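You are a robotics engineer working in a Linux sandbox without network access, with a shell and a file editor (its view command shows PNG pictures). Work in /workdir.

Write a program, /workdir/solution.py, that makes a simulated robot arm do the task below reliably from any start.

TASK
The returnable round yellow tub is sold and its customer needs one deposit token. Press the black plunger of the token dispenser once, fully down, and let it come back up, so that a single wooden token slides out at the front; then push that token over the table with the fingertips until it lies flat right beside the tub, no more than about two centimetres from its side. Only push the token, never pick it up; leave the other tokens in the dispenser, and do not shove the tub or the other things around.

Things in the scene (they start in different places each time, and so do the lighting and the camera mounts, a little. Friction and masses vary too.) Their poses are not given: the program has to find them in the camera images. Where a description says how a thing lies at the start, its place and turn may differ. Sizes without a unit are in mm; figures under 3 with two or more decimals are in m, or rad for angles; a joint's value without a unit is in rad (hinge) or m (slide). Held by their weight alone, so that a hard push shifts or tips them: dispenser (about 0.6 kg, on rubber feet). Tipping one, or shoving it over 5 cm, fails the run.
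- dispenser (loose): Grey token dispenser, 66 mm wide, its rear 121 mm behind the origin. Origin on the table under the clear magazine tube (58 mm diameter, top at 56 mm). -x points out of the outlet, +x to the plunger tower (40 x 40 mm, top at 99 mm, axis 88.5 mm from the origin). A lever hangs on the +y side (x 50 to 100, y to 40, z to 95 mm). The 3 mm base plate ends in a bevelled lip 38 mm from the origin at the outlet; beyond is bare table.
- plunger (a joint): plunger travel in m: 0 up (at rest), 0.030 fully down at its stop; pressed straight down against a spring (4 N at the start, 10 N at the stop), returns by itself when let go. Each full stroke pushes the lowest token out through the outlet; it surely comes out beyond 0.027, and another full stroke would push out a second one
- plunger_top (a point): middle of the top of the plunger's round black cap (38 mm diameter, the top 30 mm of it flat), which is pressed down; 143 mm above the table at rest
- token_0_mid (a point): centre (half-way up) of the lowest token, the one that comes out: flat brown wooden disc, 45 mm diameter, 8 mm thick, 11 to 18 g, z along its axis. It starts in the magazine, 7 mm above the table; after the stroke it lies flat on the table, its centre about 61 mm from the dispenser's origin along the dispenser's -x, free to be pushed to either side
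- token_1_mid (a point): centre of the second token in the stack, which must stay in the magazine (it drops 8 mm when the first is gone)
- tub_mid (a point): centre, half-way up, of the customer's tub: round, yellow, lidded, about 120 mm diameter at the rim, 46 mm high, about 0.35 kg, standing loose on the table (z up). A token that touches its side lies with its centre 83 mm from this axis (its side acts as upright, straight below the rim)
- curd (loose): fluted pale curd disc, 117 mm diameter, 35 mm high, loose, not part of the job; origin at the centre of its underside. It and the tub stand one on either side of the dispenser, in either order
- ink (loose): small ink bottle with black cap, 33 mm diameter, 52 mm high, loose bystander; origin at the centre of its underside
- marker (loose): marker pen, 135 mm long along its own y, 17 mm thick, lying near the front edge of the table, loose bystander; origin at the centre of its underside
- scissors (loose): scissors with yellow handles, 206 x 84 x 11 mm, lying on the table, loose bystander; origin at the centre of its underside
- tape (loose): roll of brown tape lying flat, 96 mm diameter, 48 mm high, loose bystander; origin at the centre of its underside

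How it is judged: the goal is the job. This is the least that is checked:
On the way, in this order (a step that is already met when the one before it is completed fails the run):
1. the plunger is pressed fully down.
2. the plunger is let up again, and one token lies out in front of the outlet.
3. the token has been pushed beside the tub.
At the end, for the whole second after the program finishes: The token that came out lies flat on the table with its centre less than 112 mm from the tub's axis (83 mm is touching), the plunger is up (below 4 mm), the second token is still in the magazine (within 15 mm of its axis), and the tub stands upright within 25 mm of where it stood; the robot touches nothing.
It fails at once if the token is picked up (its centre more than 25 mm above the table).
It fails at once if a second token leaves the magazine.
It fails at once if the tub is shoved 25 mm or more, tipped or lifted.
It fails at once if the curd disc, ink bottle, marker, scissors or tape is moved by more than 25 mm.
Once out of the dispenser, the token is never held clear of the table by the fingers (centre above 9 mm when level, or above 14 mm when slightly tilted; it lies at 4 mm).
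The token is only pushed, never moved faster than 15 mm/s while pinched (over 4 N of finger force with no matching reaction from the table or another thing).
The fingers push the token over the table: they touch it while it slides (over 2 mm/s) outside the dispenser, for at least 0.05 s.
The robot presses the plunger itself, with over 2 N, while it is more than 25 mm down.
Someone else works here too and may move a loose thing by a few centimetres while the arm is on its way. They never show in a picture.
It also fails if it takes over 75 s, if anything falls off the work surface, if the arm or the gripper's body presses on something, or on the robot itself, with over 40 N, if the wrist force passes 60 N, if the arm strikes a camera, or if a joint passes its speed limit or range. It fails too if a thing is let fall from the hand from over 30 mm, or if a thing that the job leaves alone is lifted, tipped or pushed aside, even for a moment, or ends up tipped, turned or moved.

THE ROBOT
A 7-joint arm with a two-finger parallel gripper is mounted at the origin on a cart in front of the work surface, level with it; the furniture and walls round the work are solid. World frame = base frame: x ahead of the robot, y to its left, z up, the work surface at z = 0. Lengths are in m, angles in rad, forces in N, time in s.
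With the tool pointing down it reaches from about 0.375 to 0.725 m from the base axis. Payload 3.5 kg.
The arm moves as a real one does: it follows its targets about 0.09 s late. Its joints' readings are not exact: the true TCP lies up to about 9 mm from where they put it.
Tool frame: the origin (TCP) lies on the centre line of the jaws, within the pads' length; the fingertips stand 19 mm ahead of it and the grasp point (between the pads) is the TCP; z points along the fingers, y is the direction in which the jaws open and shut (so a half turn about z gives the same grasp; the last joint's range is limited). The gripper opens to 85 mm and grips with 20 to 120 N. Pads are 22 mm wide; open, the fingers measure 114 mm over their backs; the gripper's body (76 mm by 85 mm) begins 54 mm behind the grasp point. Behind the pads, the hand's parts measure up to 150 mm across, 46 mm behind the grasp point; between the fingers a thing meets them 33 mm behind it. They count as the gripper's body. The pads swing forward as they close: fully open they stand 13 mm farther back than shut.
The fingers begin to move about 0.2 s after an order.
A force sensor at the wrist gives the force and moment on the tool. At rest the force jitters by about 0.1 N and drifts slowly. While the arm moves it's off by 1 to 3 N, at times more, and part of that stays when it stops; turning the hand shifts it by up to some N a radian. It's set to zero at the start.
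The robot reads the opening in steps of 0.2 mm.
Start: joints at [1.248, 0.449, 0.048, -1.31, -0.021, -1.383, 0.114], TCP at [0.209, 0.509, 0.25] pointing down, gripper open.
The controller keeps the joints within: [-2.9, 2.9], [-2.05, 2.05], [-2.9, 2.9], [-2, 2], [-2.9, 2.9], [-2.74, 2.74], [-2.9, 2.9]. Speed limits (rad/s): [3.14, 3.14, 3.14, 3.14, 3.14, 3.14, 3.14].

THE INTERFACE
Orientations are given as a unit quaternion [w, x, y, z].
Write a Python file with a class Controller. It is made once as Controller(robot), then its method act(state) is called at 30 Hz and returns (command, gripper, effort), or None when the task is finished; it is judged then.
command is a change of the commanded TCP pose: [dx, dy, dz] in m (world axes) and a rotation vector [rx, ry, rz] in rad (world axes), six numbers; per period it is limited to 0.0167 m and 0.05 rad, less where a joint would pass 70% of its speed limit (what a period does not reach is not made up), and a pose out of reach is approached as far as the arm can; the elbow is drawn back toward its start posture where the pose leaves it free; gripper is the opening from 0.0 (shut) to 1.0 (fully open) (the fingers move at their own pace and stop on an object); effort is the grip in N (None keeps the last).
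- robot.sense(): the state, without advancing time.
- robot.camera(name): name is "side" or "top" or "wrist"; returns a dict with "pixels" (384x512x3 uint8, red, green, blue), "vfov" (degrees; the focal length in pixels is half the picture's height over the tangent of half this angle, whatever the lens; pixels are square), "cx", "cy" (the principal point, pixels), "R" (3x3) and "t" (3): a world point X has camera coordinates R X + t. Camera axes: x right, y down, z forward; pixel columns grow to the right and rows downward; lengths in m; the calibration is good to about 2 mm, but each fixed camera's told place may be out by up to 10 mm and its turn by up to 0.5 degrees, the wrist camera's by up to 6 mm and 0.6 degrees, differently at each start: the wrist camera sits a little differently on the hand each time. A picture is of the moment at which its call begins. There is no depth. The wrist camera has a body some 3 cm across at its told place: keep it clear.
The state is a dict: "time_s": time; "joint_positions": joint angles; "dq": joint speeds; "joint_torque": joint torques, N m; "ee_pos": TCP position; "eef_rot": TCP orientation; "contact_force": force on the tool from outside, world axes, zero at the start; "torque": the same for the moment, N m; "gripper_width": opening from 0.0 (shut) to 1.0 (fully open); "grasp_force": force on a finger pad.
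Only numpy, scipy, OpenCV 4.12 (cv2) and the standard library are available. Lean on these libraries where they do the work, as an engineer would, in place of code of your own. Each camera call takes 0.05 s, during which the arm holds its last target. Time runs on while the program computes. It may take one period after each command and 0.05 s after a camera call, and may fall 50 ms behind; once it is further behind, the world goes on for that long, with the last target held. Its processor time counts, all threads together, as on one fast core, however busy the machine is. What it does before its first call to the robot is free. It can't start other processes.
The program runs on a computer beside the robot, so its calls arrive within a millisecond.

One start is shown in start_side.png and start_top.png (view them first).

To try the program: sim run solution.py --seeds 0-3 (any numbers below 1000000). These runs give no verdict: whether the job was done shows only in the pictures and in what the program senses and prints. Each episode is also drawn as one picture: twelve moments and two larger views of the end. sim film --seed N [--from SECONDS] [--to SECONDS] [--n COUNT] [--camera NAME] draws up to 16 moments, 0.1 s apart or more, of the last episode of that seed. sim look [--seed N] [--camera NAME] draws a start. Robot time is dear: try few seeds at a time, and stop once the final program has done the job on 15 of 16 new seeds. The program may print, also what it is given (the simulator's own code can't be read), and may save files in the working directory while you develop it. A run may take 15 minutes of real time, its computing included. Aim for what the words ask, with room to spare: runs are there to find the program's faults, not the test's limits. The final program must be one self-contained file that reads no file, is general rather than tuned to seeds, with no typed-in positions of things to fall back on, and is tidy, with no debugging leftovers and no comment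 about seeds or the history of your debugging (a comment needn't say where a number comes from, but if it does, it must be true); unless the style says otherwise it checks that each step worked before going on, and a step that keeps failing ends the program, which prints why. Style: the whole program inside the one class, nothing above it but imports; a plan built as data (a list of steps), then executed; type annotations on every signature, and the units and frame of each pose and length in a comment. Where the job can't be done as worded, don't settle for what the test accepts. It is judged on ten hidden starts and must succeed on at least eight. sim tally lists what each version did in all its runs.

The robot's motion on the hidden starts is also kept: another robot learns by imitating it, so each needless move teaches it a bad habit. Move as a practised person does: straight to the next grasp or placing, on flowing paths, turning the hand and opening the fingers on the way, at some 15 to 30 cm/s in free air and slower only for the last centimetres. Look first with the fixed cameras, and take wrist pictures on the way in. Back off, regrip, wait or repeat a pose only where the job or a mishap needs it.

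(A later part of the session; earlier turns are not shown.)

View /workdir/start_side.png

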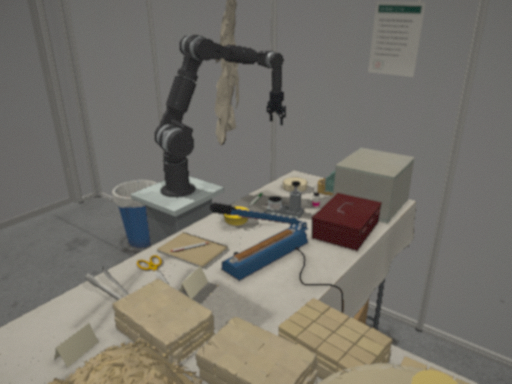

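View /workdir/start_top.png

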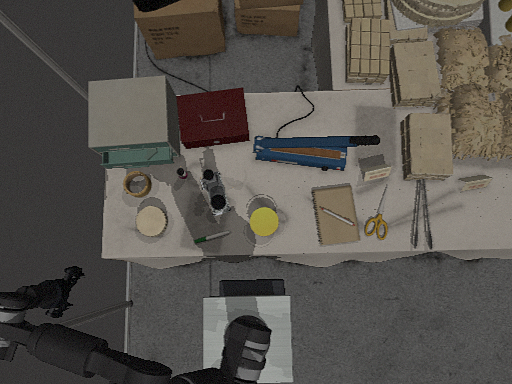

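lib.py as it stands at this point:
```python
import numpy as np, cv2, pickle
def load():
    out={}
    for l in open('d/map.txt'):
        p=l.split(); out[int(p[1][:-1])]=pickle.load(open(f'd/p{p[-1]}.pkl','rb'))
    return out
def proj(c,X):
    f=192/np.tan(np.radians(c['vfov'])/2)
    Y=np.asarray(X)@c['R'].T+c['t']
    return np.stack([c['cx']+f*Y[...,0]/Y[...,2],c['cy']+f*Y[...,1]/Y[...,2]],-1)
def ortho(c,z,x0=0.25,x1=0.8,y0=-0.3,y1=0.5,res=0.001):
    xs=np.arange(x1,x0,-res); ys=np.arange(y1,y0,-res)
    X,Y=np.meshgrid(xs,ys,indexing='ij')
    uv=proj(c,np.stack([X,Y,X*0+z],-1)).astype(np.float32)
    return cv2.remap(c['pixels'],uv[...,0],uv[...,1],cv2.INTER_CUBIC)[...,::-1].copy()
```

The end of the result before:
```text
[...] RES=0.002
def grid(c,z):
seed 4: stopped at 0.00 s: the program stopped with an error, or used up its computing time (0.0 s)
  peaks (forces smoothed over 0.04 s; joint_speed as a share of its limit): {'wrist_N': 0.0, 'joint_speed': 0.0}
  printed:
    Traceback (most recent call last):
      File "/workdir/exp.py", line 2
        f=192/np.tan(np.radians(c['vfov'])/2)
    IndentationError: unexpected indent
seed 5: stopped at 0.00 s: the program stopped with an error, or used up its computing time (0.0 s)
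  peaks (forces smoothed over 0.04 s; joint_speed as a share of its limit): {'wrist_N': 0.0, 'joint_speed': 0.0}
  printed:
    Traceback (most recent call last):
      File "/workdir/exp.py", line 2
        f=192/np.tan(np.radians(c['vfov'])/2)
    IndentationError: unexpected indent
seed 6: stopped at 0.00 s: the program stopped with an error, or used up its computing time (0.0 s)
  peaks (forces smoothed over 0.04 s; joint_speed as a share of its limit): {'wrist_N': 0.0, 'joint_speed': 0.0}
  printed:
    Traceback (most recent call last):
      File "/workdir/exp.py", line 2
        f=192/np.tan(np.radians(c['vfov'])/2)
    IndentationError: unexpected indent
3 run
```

```bash
cd /workdir; sed -i -e '5d' -e '1a def proj(c,X):' exp.py; python3 -m py_compile exp.py && sim run exp.py --seeds 3-5; ls d/e* pics
```

```text
seed 3: ran (17.13 s, 0.05 s of it while the program computed)
  peaks (forces smoothed over 0.04 s; joint_speed as a share of its limit): {'wrist_N': 38.62, 'joint_speed': 0.41}
seed 4: ran (17.16 s, 0.07 s of it while the program computed)
  peaks (forces smoothed over 0.04 s; joint_speed as a share of its limit): {'wrist_N': 41.15, 'joint_speed': 0.43}
seed 5: ran (17.18 s, 0.1 s of it while the program computed)
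  peaks (forces smoothed over 0.04 s; joint_speed as a share of its limit): {'wrist_N': 42.24, 'joint_speed': 0.4}
seed 3 drawn, picture: /workdir/pics/film_30_3.png
seed 4 drawn, picture: /workdir/pics/film_30_4.png
seed 5 drawn, picture: /workdir/pics/film_30_5.png
3 run
d/e497933.pkl
d/e507441.pkl
d/e518529.pkl

pics:
film_30_3.png
film_30_4.png
film_30_5.png
look_1.png
look_2.png
o0.png
o1.png
s.png
```

```bash
cd /workdir; cat > sheet.py <<'E'
import sys
from lib import *
log,pics=pickle.load(open(sys.argv[1],'rb'))
ims=[]
for ph,name,st,c in pics:
    im=c['pixels'][...,::-1].copy(); cv2.putText(im,'%s %.2f z%.3f'%(ph,st['time_s'],st['ee_pos'][2]),(5,15),0,0.5,(0,0,255),1); ims.append(im)
while len(ims)%16: ims.append(ims[0]*0)
for k in range(len(ims)//16):
    cv2.imwrite(f'pics/w{k}.png',np.vstack([np.hstack(ims[16*k+i:16*k+i+4]) for i in range(0,16,4)]))
E
python3 sheet.py d/e518529.pkl; python3 -c "
from lib import *
np.set_printoptions(precision=4,suppress=True,linewidth=150)
log,pics=pickle.load(open('d/e518529.pkl','rb'))
for i,(ph,st,p) in enumerate(log):
  if ph in('press','down','touch','lift') or i%4==0: print(ph,'%.2f'%st['time_s'],p,st['ee_pos'],st['contact_force'].round(1),round(st['gripper_width'],3),round(st['grasp_force'],1))
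"
```

View /workdir/pics/w0.png

View /workdir/pics/w1.png

View /workdir/pics/film_30_4.png

```text
 0.00 [0.2083 0.5099 0.2501] [0.2083 0.5099 0.2501] [0. 0. 0.] 1.001 0.0
app 0.31 [0.2111 0.5064 0.2498] [0.2086 0.5098 0.2504] [ 0.1 -0.3 -0.5] 1.001 0.0
app 0.44 [0.2192 0.4964 0.2487] [0.2118 0.5045 0.2506] [-0.4  1.   0.3] 0.91 0.0
app 0.62 [0.232  0.4807 0.2471] [0.2258 0.4882 0.2487] [0.1 0.  0.2] 0.604 0.0
app 0.76 [0.2489 0.46   0.245 ] [0.237  0.4738 0.2467] [-1.7  1.  -0.5] 0.361 0.0
app 0.94 [0.2693 0.4349 0.2425] [0.2622 0.4435 0.2445] [ 1.9  0.3 -0.4] 0.024 0.0
app 1.07 [0.2927 0.4061 0.2395] [0.2764 0.4258 0.2417] [0.7 1.9 1.3] 0.0 0.0
app 1.26 [0.3184 0.3745 0.2363] [0.311  0.3838 0.2381] [ 1.3 -0.3 -2.1] 0.0 0.0
app 1.39 [0.346  0.3406 0.2328] [0.3273 0.364  0.2353] [-0.4  2.5 -2.5] 0.0 0.0
app 1.52 [0.3748 0.3052 0.2292] [0.3562 0.3287 0.232 ] [ 0.2 -0.3 -1.9] 0.0 0.0
app 1.71 [0.4042 0.269  0.2255] [0.3847 0.2925 0.2297] [-4.3  4.4  1.2] 0.0 0.0
app 1.84 [0.4337 0.2327 0.2218] [0.4133 0.2556 0.2252] [1.4 0.2 0.4] 0.0 0.0
app 2.02 [0.4627 0.1971 0.2182] [0.4453 0.2146 0.2214] [-1.9  2.8  0.4] 0.0 0.0
app 2.16 [0.4906 0.1628 0.2147] [0.4726 0.1853 0.218 ] [-1.3  0.5  0.7] 0.0 0.0
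app 2.34 [0.5169 0.1305 0.2114] [0.504  0.1385 0.2147] [-3.2 -4.6  1.3] 0.0 0.0
app 2.48 [0.5409 0.1009 0.2084] [0.525  0.1193 0.2116] [ 0.3 -0.6  0.6] 0.0 0.0
app 2.66 [0.5621 0.0749 0.2057] [0.5547 0.0791 0.2078] [ 0.9 -2.2  0.1] 0.0 0.0
app 2.79 [0.5799 0.053  0.2035] [0.5677 0.0677 0.2061] [-1.3  1.1 -0.2] 0.0 0.0
app 2.92 [0.5938 0.0359 0.2017] [0.5854 0.0447 0.204 ] [0.4 2.  1.4] 0.0 0.0
app 3.11 [0.6031 0.0245 0.2005] [0.5965 0.0311 0.2023] [-0.6  0.9  0. ] 0.0 0.0
app 3.24 [0.6073 0.0193 0.2   ] [0.6057 0.0221 0.2008] [ 0.4  1.1 -0.8] 0.0 0.0
app 3.42 [0.6075 0.0191 0.2   ] [0.6079 0.0173 0.2002] [0.7 0.3 0.1] 0.0 0.0
app 3.56 [0.6075 0.0191 0.2   ] [0.6083 0.0181 0.1998] [0.2 0.6 0.2] 0.0 0.0
press 3.73 [0.6075 0.0191 0.199 ] [0.6085 0.0184 0.1993] [0.4 0.5 0.4] 0.0 0.0
press 3.76 [0.6075 0.0191 0.198 ] [0.6083 0.0184 0.1991] [0.1 1.  0.4] 0.0 0.0
press 3.79 [0.6075 0.0191 0.197 ] [0.6078 0.0183 0.1987] [-0.1  1.   0.4] 0.0 0.0
press 3.83 [0.6075 0.0191 0.196 ] [0.6075 0.0183 0.1979] [-0.2  0.6  0.4] 0.0 0.0
press 3.86 [0.6075 0.0191 0.195 ] [0.6075 0.0184 0.1971] [-0.2  0.6  0.2] 0.0 0.0
press 3.89 [0.6075 0.0191 0.194 ] [0.6075 0.0184 0.1961] [-0.3  0.6 -0.3] 0.0 0.0
press 3.92 [0.6075 0.0191 0.193 ] [0.6075 0.0183 0.1952] [-0.1  0.7 -0.3] 0.0 0.0
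press 3.96 [0.6075 0.0191 0.192 ] [0.6075 0.0183 0.1944] [-0.4  0.3 -0.3] 0.0 0.0
press 3.99 [0.6075 0.0191 0.191 ] [0.6075 0.0183 0.1935] [-0.2  0.1 -0.2] 0.0 0.0
press 4.03 [0.6075 0.0191 0.19  ] [0.6076 0.0183 0.1926] [-0.2  0.4 -0.4] 0.0 0.0
press 4.06 [0.6075 0.0191 0.189 ] [0.6076 0.0183 0.1918] [-0.3  0.7 -0.3] 0.0 0.0
press 4.09 [0.6075 0.0191 0.188 ] [0.6076 0.0183 0.1909] [-0.   0.5 -0.4] 0.0 0.0
press 4.12 [0.6075 0.0191 0.187 ] [0.6076 0.0182 0.1901] [ 0.2  0.5 -0.3] 0.0 0.0
press 4.16 [0.6075 0.0191 0.186 ] [0.6077 0.0182 0.1893] [-0.5 -0.1  0. ] 0.0 0.0
press 4.19 [0.6075 0.0191 0.185 ] [0.6077 0.0182 0.1885] [-0.2 -0.3 -0.2] 0.0 0.0
press 4.22 [0.6075 0.0191 0.184 ] [0.6077 0.0182 0.1877] [0.5 0.5 0.1] 0.0 0.0
press 4.26 [0.6075 0.0191 0.183 ] [0.6078 0.0182 0.1869] [ 0.   0.4 -0.5] 0.0 0.0
press 4.29 [0.6075 0.0191 0.182 ] [0.6078 0.0182 0.1861] [-0.   0.3 -0.8] 0.0 0.0
press 4.33 [0.6075 0.0191 0.181 ] [0.6078 0.0182 0.1853] [ 0.   0.3 -0.1] 0.0 0.0
press 4.36 [0.6075 0.0191 0.18  ] [0.6079 0.0182 0.1844] [-0.1  0.6 -0. ] 0.0 0.0
press 4.39 [0.6075 0.0191 0.179 ] [0.6079 0.0182 0.1833] [-0.2  0.5 -0.2] 0.0 0.0
press 4.42 [0.6075 0.0191 0.178 ] [0.6078 0.0182 0.1821] [0.2 0.4 0.3] 0.0 0.0
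press 4.46 [0.6075 0.0191 0.177 ] [0.6078 0.0182 0.1809] [-0.1  0.4 -0.3] 0.0 0.0
press 4.49 [0.6075 0.0191 0.176 ] [0.6078 0.0182 0.1798] [-0.2  0.7 -0.4] 0.0 0.0
press 4.53 [0.6075 0.0191 0.175 ] [0.6078 0.0182 0.1786] [ 0.1  0.8 -0.1] 0.0 0.0
press 4.56 [0.6075 0.0191 0.174 ] [0.6077 0.0182 0.1774] [-0.2  1.3 -0.5] 0.0 0.0
press 4.59 [0.6075 0.0191 0.173 ] [0.6077 0.0182 0.1763] [ 0.   1.  -0.2] 0.0 0.0
press 4.62 [0.6075 0.0191 0.172 ] [0.6077 0.0182 0.1752] [ 0.   0.6 -0.1] 0.0 0.0
press 4.66 [0.6075 0.0191 0.171 ] [0.6077 0.0182 0.1741] [ 0.7  0.7 -0.2] 0.0 0.0
press 4.69 [0.6075 0.0191 0.17  ] [0.6077 0.0182 0.173 ] [ 0.3  0.4 -0. ] 0.0 0.0
press 4.72 [0.6075 0.0191 0.169 ] [0.6077 0.0182 0.1719] [ 0.3  0.5 -0.1] 0.0 0.0
press 4.76 [0.6075 0.0191 0.168 ] [0.6077 0.0182 0.1709] [0.2 0.2 0.6] 0.0 0.0
press 4.79 [0.6075 0.0191 0.167 ] [0.6077 0.0182 0.1698] [ 0.1 -0.2  0.9] 0.0 0.0
press 4.83 [0.6075 0.0191 0.166 ] [0.6077 0.0182 0.1688] [0.3 0.5 0.8] 0.0 0.0
press 4.86 [0.6075 0.0191 0.165 ] [0.6077 0.0182 0.1678] [0.3 0.9 0.9] 0.0 0.0
press 4.89 [0.6075 0.0191 0.164 ] [0.6077 0.0182 0.1669] [0.  1.3 3.8] -0.0 1.8
press 4.92 [0.6075 0.0191 0.163 ] [0.6077 0.0182 0.1662] [-0.2  1.   4.8] -0.0 2.2
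press 4.96 [0.6075 0.0191 0.162 ] [0.6077 0.0182 0.1654] [-0.7  0.7  4.9] -0.0 2.3
press 4.99 [0.6075 0.0191 0.161 ] [0.6077 0.0182 0.1645] [-0.2  0.4  4.8] -0.0 2.4
press 5.03 [0.6075 0.0191 0.16  ] [0.6077 0.0182 0.1635] [-0.2  0.9  5. ] -0.0 2.6
press 5.06 [0.6075 0.0191 0.159 ] [0.6077 0.0182 0.1625] [-0.3  0.9  4.5] -0.0 2.1
press 5.09 [0.6075 0.0191 0.158 ] [0.6077 0.0182 0.1614] [-0.3  1.4  5.4] -0.0 2.8
press 5.12 [0.6075 0.0191 0.157 ] [0.6077 0.0182 0.1604] [-0.1  0.9  5.2] -0.0 2.8
press 5.16 [0.6075 0.0191 0.156 ] [0.6078 0.0182 0.1594] [-0.1  1.   5.7] -0.0 2.9
press 5.19 [0.6075 0.0191 0.155 ] [0.6078 0.0182 0.1584] [-0.3  0.7  6. ] -0.0 3.0
press 5.22 [0.6075 0.0191 0.154 ] [0.6078 0.0182 0.1575] [0.3 0.7 6. ] -0.0 3.1
press 5.26 [0.6075 0.0191 0.153 ] [0.6078 0.0182 0.1565] [0.1 0.3 6.6] -0.0 3.2
press 5.29 [0.6075 0.0191 0.152 ] [0.6078 0.0182 0.1555] [-0.2  0.8  7.3] -0.0 3.3
press 5.33 [0.6075 0.0191 0.151 ] [0.6078 0.0182 0.1546] [-0.3  0.7  7. ] -0.0 3.4
press 5.36 [0.6075 0.0191 0.15  ] [0.6078 0.0182 0.1536] [-0.7  1.1  7. ] -0.0 3.5
press 5.39 [0.6075 0.0191 0.149 ] [0.6078 0.0182 0.1526] [-0.8  0.7  7.4] -0.0 3.6
press 5.42 [0.6075 0.0191 0.148 ] [0.6078 0.0182 0.1517] [-0.5  0.8  7.3] -0.0 3.7
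press 5.46 [0.6075 0.0191 0.147 ] [0.6078 0.0182 0.1507] [-0.3  0.5  7.5] -0.0 3.8
press 5.49 [0.6075 0.0191 0.146 ] [0.6078 0.0182 0.1497] [0.1 0.7 7.6] -0.0 3.9
press 5.53 [0.6075 0.0191 0.145 ] [0.6078 0.0182 0.1488] [-0.2  0.6  7.5] -0.0 4.0
press 5.56 [0.6075 0.0191 0.144 ] [0.6078 0.0182 0.1478] [-0.1  1.   8.1] -0.0 4.1
press 5.59 [0.6075 0.0191 0.143 ] [0.6078 0.0182 0.1469] [0.2 1.1 8.5] -0.0 4.2
press 5.62 [0.6075 0.0191 0.142 ] [0.6079 0.0182 0.1459] [-0.2  0.8  8.6] -0.0 4.3
press 5.66 [0.6075 0.0191 0.141 ] [0.6079 0.0182 0.145 ] [-0.3  1.3  8.7] -0.0 4.4
press 5.69 [0.6075 0.0191 0.14  ] [0.6079 0.0182 0.144 ] [0.1 0.5 9.2] -0.0 4.5
press 5.72 [0.6075 0.0191 0.139 ] [0.6079 0.0182 0.143 ] [-0.   0.5  9.7] -0.0 4.5
press 5.76 [0.6075 0.0191 0.138 ] [0.6079 0.0182 0.142 ] [0.  0.7 9.6] -0.0 4.6
press 5.79 [0.6075 0.0191 0.137 ] [0.6079 0.0182 0.1411] [-0.4  0.7 10. ] -0.0 4.7
press 5.83 [0.6075 0.0191 0.136 ] [0.6079 0.0182 0.1401] [-0.3  0.4  9.8] -0.0 4.8
press 5.86 [0.6075 0.0191 0.135 ] [0.6079 0.0182 0.1392] [-0.4  0.3  9.8] -0.0 4.9
press 5.89 [0.6075 0.0191 0.134 ] [0.6079 0.0182 0.1382] [-0.5  0.4  9.9] -0.0 5.0
press 5.92 [0.6075 0.0191 0.133 ] [0.6079 0.0182 0.1372] [-0.5  0.4 11.6] -0.0 6.4
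press 5.96 [0.6075 0.0191 0.132 ] [0.6079 0.0182 0.1371] [-2.2  1.5 20.3] -0.0 9.5
down 5.99 [0.6075 0.0191 0.132 ] [0.6081 0.0182 0.1369] [-3.7  1.6 27.7] -0.0 13.9
down 6.03 [0.6075 0.0191 0.132 ] [0.6081 0.0182 0.1369] [-5.3  1.9 30.3] -0.0 15.2
down 6.06 [0.6075 0.0191 0.132 ] [0.6082 0.0183 0.1369] [-5.9  1.9 30.9] -0.0 15.5
down 6.09 [0.6075 0.0191 0.132 ] [0.6082 0.0183 0.1368] [-6.6  2.5 33.8] -0.0 16.9
down 6.12 [0.6075 0.0191 0.132 ] [0.6082 0.0183 0.1368] [-7.1  2.4 34.9] -0.0 17.6
down 6.16 [0.6075 0.0191 0.132 ] [0.6082 0.0183 0.1368] [-7.5  2.4 35.8] -0.0 18.1
down 6.19 [0.6075 0.0191 0.132 ] [0.6083 0.0183 0.1367] [-8.2  2.5 37.2] -0.0 18.7
down 6.22 [0.6075 0.0191 0.132 ] [0.6083 0.0183 0.1367] [-8.3  2.7 38.7] -0.0 19.2
up 6.38 [0.6075 0.0191 0.1345] [0.6084 0.0183 0.1367] [-9.9  2.1 36.9] -0.0 18.5
up 6.51 [0.6075 0.0191 0.1439] [0.6079 0.0185 0.1375] [ 0.2 -0.7  7.8] 0.0 4.4
up 6.64 [0.6075 0.0191 0.1574] [0.6078 0.018  0.1458] [2.4 2.5 5.5] 0.0 2.9
up 6.78 [0.6075 0.0191 0.1716] [0.6075 0.0181 0.1597] [1.7 1.1 1.1] 0.0 1.2
up 6.91 [0.6075 0.0191 0.1835] [0.6068 0.018  0.174 ] [0.5 1.3 0.1] 0.0 0.0
up 7.04 [0.6075 0.0191 0.1897] [0.6073 0.0181 0.1852] [-0.   0.5  0.4] 0.0 0.0
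over 7.22 [0.606  0.0201 0.1892] [0.6075 0.0182 0.1896] [-0.   0.4 -0.4] 0.0 0.0
over 7.36 [0.5999 0.0241 0.186 ] [0.605  0.0199 0.189 ] [0.6 0.2 0.2] 0.0 0.0
over 7.54 [0.5899 0.0307 0.1807] [0.5959 0.0267 0.1847] [0.3 1.  0.6] 0.0 0.0
over 7.67 [0.577  0.0393 0.1738] [0.5864 0.032  0.179 ] [0.8 2.1 1. ] 0.0 0.0
over 7.86 [0.562  0.0492 0.1658] [0.5718 0.045  0.1713] [2.7 2.5 1.5] 0.0 0.0
over 7.99 [0.5459 0.0599 0.1572] [0.5572 0.0515 0.1635] [-0.8  4.  -0.5] 0.0 0.0
over 8.18 [0.5295 0.0707 0.1485] [0.54   0.066  0.1543] [1.4 1.9 0.5] 0.0 0.0
over 8.31 [0.5138 0.0811 0.1401] [0.5248 0.0735 0.1463] [1.2 4.3 0.6] 0.0 0.0
over 8.49 [0.4997 0.0904 0.1326] [0.5086 0.0865 0.1377] [ 2.9  5.3 -0.2] 0.0 0.0
over 8.62 [0.4882 0.0981 0.1265] [0.4963 0.0926 0.1311] [-0.3  3.5 -0.6] 0.0 0.0
over 8.81 [0.48   0.1034 0.1221] [0.4841 0.1017 0.1253] [0.9 4.6 0.3] 0.0 0.0
over 8.94 [0.4762 0.106  0.1201] [0.4792 0.1039 0.1221] [ 1.5  5.1 -0.7] 0.0 0.0
desc 9.12 [0.476  0.1061 0.1178] [0.4761 0.1061 0.1205] [0.8 4.4 0.9] 0.0 0.0
desc 9.26 [0.476  0.1061 0.109 ] [0.4768 0.1051 0.1169] [1.2 4.4 0.9] 0.0 0.0
desc 9.44 [0.476  0.1061 0.0956] [0.4765 0.1049 0.1049] [1.4 5.3 1.2] 0.0 0.0
desc 9.57 [0.476  0.1061 0.08  ] [0.4764 0.1052 0.0906] [0.9 4.7 1.4] 0.0 0.0
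desc 9.76 [0.476  0.1061 0.0644] [0.4765 0.1048 0.0735] [0.4 4.6 1.2] 0.0 0.0
desc 9.89 [0.476  0.1061 0.051 ] [0.4766 0.1051 0.0593] [-0.3  4.   0.7] 0.0 0.0
desc 10.07 [0.476  0.1061 0.0422] [0.4764 0.1049 0.0468] [0.3 4.6 0.3] 0.0 0.0
desc 10.21 [0.476  0.1061 0.04  ] [0.4763 0.1053 0.041 ] [ 1.2  5.6 -0. ] 0.0 0.0
desc 10.34 [0.476  0.1061 0.04  ] [0.4762 0.1054 0.04  ] [ 0.7  4.7 -0. ] 0.0 0.0
touch 10.38 [0.476  0.1061 0.0395] [0.4762 0.1053 0.0398] [0.6 4.9 0. ] 0.0 0.0
touch 10.41 [0.476  0.1061 0.039 ] [0.4762 0.1053 0.0397] [ 0.3  4.9 -0.1] 0.0 0.0
touch 10.44 [0.476  0.1061 0.0385] [0.4762 0.1053 0.0395] [0.5 4.9 0.2] 0.0 0.0
touch 10.47 [0.476  0.1061 0.038 ] [0.4763 0.1053 0.0393] [0.4 4.8 0.2] 0.0 0.0
touch 10.51 [0.476  0.1061 0.0375] [0.4764 0.1053 0.039 ] [0.4 4.8 0.1] 0.0 0.0
touch 10.54 [0.476  0.1061 0.037 ] [0.4764 0.1053 0.0386] [0.5 4.8 0.2] 0.0 0.0
touch 10.57 [0.476  0.1061 0.0365] [0.4764 0.1053 0.0381] [0.7 4.9 0.1] 0.0 0.0
touch 10.61 [0.476  0.1061 0.036 ] [0.4763 0.1053 0.0376] [0.6 5.  0.2] 0.0 0.0
touch 10.64 [0.476  0.1061 0.0355] [0.4763 0.1053 0.0371] [0.6 4.7 0.1] 0.0 0.0
touch 10.68 [0.476  0.1061 0.035 ] [0.4763 0.1053 0.0366] [0.8 4.8 0.3] 0.0 0.0
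touch 10.71 [0.476  0.1061 0.0345] [0.4763 0.1053 0.0361] [0.8 4.8 0. ] 0.0 0.0
touch 10.74 [0.476  0.1061 0.034 ] [0.4763 0.1053 0.0355] [ 0.5  4.4 -0.2] 0.0 0.0
touch 10.78 [0.476  0.1061 0.0335] [0.4763 0.1053 0.035 ] [ 0.6  4.5 -0.2] 0.0 0.0
touch 10.81 [0.476  0.1061 0.033 ] [0.4763 0.1052 0.0345] [ 0.8  4.5 -0.2] 0.0 0.0
touch 10.84 [0.476  0.1061 0.0325] [0.4763 0.1052 0.034 ] [0.7 4.6 0. ] 0.0 0.0
touch 10.88 [0.476  0.1061 0.032 ] [0.4762 0.1052 0.0335] [0.5 4.9 0. ] 0.0 0.0
touch 10.91 [0.476  0.1061 0.0315] [0.4762 0.1052 0.033 ] [0.6 5.  0.2] 0.0 0.0
touch 10.94 [0.476  0.1061 0.031 ] [0.4762 0.1052 0.0325] [1.  5.2 0.2] 0.0 0.0
touch 10.97 [0.476  0.1061 0.0305] [0.4762 0.1052 0.0319] [1.1 5.3 0.2] 0.0 0.0
touch 11.01 [0.476  0.1061 0.03  ] [0.4762 0.1052 0.0314] [0.6 5.2 0.3] 0.0 0.0
touch 11.04 [0.476  0.1061 0.0295] [0.4762 0.1052 0.0309] [0.6 5.2 0.3] 0.0 0.0
touch 11.07 [0.476  0.1061 0.029 ] [0.4762 0.1052 0.0304] [0.8 5.2 0.4] 0.0 0.0
touch 11.11 [0.476  0.1061 0.0285] [0.4762 0.1052 0.0299] [0.7 4.9 0. ] 0.0 0.0
touch 11.14 [0.476  0.1061 0.028 ] [0.4762 0.1052 0.0294] [1.  4.9 0.3] 0.0 0.0
touch 11.18 [0.476  0.1061 0.0275] [0.4762 0.1052 0.0289] [0.8 4.9 0.3] 0.0 0.0
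touch 11.21 [0.476  0.1061 0.027 ] [0.4762 0.1052 0.0284] [0.6 4.9 0.2] 0.0 0.0
touch 11.24 [0.476  0.1061 0.0265] [0.4762 0.1052 0.0279] [0.3 4.9 0.2] 0.0 0.0
touch 11.28 [0.476  0.1061 0.026 ] [0.4762 0.1052 0.0274] [0.5 5.  0.5] 0.0 0.0
touch 11.31 [0.476  0.1061 0.0255] [0.4762 0.1052 0.0269] [ 0.7  4.9 -0. ] 0.0 0.0
touch 11.34 [0.476  0.1061 0.025 ] [0.4762 0.1052 0.0264] [0.3 5.  0.1] 0.0 0.0
touch 11.38 [0.476  0.1061 0.0245] [0.4762 0.1052 0.0259] [0.1 5.3 0.2] 0.0 0.0
touch 11.41 [0.476  0.1061 0.024 ] [0.4762 0.1052 0.0254] [ 0.6  5.3 -0. ] 0.0 0.0
touch 11.44 [0.476  0.1061 0.0235] [0.4762 0.1052 0.0249] [0.6 5.3 0.2] 0.0 0.0
touch 11.47 [0.476  0.1061 0.023 ] [0.4762 0.1052 0.0244] [1.1 5.3 0. ] 0.0 0.0
touch 11.51 [0.476  0.1061 0.0225] [0.4762 0.1052 0.0239] [ 1.1  5.2 -0.1] 0.0 0.0
touch 11.54 [0.476  0.1061 0.022 ] [0.4762 0.1052 0.0234] [ 0.5  5.3 -0.3] 0.0 0.0
touch 11.57 [0.476  0.1061 0.0215] [0.4762 0.1052 0.0229] [ 0.7  4.9 -0.4] 0.0 0.0
touch 11.61 [0.476  0.1061 0.021 ] [0.4762 0.1052 0.0224] [0.6 5.  0.6] 0.0 0.5
touch 11.64 [0.476  0.1061 0.0205] [0.4762 0.1052 0.0223] [ 0.6  5.6 10.6] 0.0 5.6
touch 11.68 [0.476  0.1061 0.0205] [0.4762 0.1052 0.0223] [ 0.8  4.9 14.5] 0.0 7.2
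touch 11.71 [0.476  0.1061 0.0205] [0.4762 0.1052 0.0223] [ 1.   4.8 16. ] 0.0 8.0
touch 11.74 [0.476  0.1061 0.0205] [0.4762 0.1052 0.0223] [ 0.7  5.  17. ] 0.0 8.5
touch 11.78 [0.476  0.1061 0.0205] [0.4762 0.1052 0.0223] [-0.2  4.9 18.5] 0.0 9.3
touch 11.81 [0.476  0.1061 0.0205] [0.4762 0.1052 0.0222] [-1.1  4.8 21. ] 0.0 10.4
touch 11.84 [0.476  0.1061 0.0205] [0.4762 0.1052 0.0222] [-2.2  4.4 22.5] 0.0 11.2
touch 11.88 [0.476  0.1061 0.0205] [0.4762 0.1052 0.0222] [-3.2  4.2 24.4] 0.0 12.2
touch 11.91 [0.476  0.1061 0.0205] [0.4762 0.1053 0.0222] [-3.7  4.5 25.9] 0.0 12.9
lift 11.99 [0.476  0.1061 0.0207] [0.4763 0.1053 0.0222] [-4.1  4.1 26.5] 0.0 13.2
lift 12.03 [0.476  0.1061 0.0211] [0.4763 0.1053 0.0222] [-4.6  4.1 27.1] 0.0 13.6
lift 12.06 [0.476  0.1061 0.0217] [0.4763 0.1053 0.0222] [-5.1  4.5 28.4] 0.0 14.2
lift 12.09 [0.476  0.1061 0.0225] [0.4763 0.1053 0.0222] [-3.2  4.2 22.8] 0.0 11.3
lift 12.12 [0.476  0.1061 0.0232] [0.4762 0.1053 0.0223] [-1.   4.  15.1] 0.0 7.6
lift 12.16 [0.476  0.1061 0.024 ] [0.4762 0.1053 0.0224] [1.3 3.7 8.1] 0.0 3.9
lift 12.19 [0.476  0.1061 0.0246] [0.4762 0.1053 0.0224] [1.4 3.2 4.3] 0.0 2.1
lift 12.22 [0.476  0.1061 0.025 ] [0.4763 0.1049 0.0225] [ 0.8  5.  -0.2] 0.0 0.0
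lift 12.26 [0.476  0.1061 0.0252] [0.4763 0.1045 0.0227] [ 1.3  4.6 -0.1] 0.0 0.0
push 12.39 [0.4757 0.105  0.0252] [0.4758 0.1055 0.0239] [0.8 4.9 0.4] 0.0 0.0
push 12.53 [0.4749 0.1019 0.0252] [0.475  0.105  0.0246] [ 1.3  4.9 -0.2] 0.0 0.0
push 12.66 [0.4736 0.097  0.0252] [0.474 0.1   0.025] [1.  5.3 0.2] 0.0 0.0
push 12.84 [0.4719 0.0905 0.0252] [0.4725 0.0917 0.0253] [0.8 5.  0.1] 0.0 0.0
push 12.97 [0.4698 0.0828 0.0252] [0.4714 0.0859 0.0253] [0.8 5.1 0.5] 0.0 0.0
push 13.11 [0.4674 0.074  0.0252] [0.469  0.0795 0.0253] [ 1.   5.4 -0.5] 0.0 0.0
push 13.24 [0.4649 0.0644 0.0252] [0.4666 0.071  0.0253] [ 0.6  5.7 -0.3] 0.0 0.0
push 13.43 [0.4621 0.0542 0.0252] [0.4635 0.0568 0.0254] [ 1.4  5.9 -0. ] 0.0 0.0
push 13.56 [0.4593 0.0437 0.0252] [0.4614 0.0495 0.0254] [ 0.9  5.2 -0.3] 0.0 0.0
push 13.69 [0.4565 0.0331 0.0252] [0.4584 0.0397 0.0254] [0.6 5.8 0.3] 0.0 0.0
push 13.82 [0.4537 0.0226 0.0252] [0.4556 0.0287 0.0254] [1.3 4.5 0. ] 0.0 0.0
push 14.01 [0.451  0.0126 0.0252] [0.4527 0.0154 0.0254] [0.6 5.7 0.8] 0.0 0.0
push 14.14 [0.4484 0.0032 0.0252] [0.4503 0.0091 0.0254] [1.2 6.7 0. ] 0.0 0.0
push 14.28 [ 0.4461 -0.0054  0.0252] [ 0.4478 -0.0006  0.0254] [ 0.4  4.6 -0.4] 0.0 0.0
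push 14.41 [ 0.4442 -0.0128  0.0252] [ 0.4456 -0.0096  0.0254] [1.4 4.4 0.2] 0.0 0.0
push 14.59 [ 0.4425 -0.0189  0.0252] [ 0.4437 -0.0166  0.0254] [0.5 4.7 0.4] 0.0 0.0
push 14.72 [ 0.4413 -0.0234  0.0252] [ 0.4423 -0.0206  0.0254] [ 0.6  5.1 -0.5] 0.0 0.0
push 14.86 [ 0.4406 -0.026   0.0252] [ 0.4412 -0.0257  0.0254] [ 0.9  4.8 -0.3] 0.0 0.0
push 15.14 [ 0.4405 -0.0266  0.0256] [ 0.4406 -0.0285  0.0254] [ 1.   4.8 -0.2] 0.0 0.0
push 15.28 [ 0.4408 -0.0253  0.0338] [ 0.44   -0.0278  0.0276] [ 1.1  4.  -0.2] 0.0 0.0
push 15.41 [ 0.4415 -0.0228  0.0488] [ 0.4389 -0.0257  0.0386] [ 0.8  4.2 -0.3] 0.0 0.0
push 15.54 [ 0.4422 -0.0201  0.0657] [ 0.4412 -0.0228  0.0551] [ 0.6  3.9 -0.3] 0.0 0.0
push 15.68 [ 0.4428 -0.0179  0.0795] [ 0.4424 -0.0199  0.0713] [0.5 4.3 0.4] 0.0 0.0
push 15.81 [ 0.443  -0.017   0.0852] [ 0.4432 -0.017   0.0826] [0.2 4.9 0.5] 0.0 0.0
```

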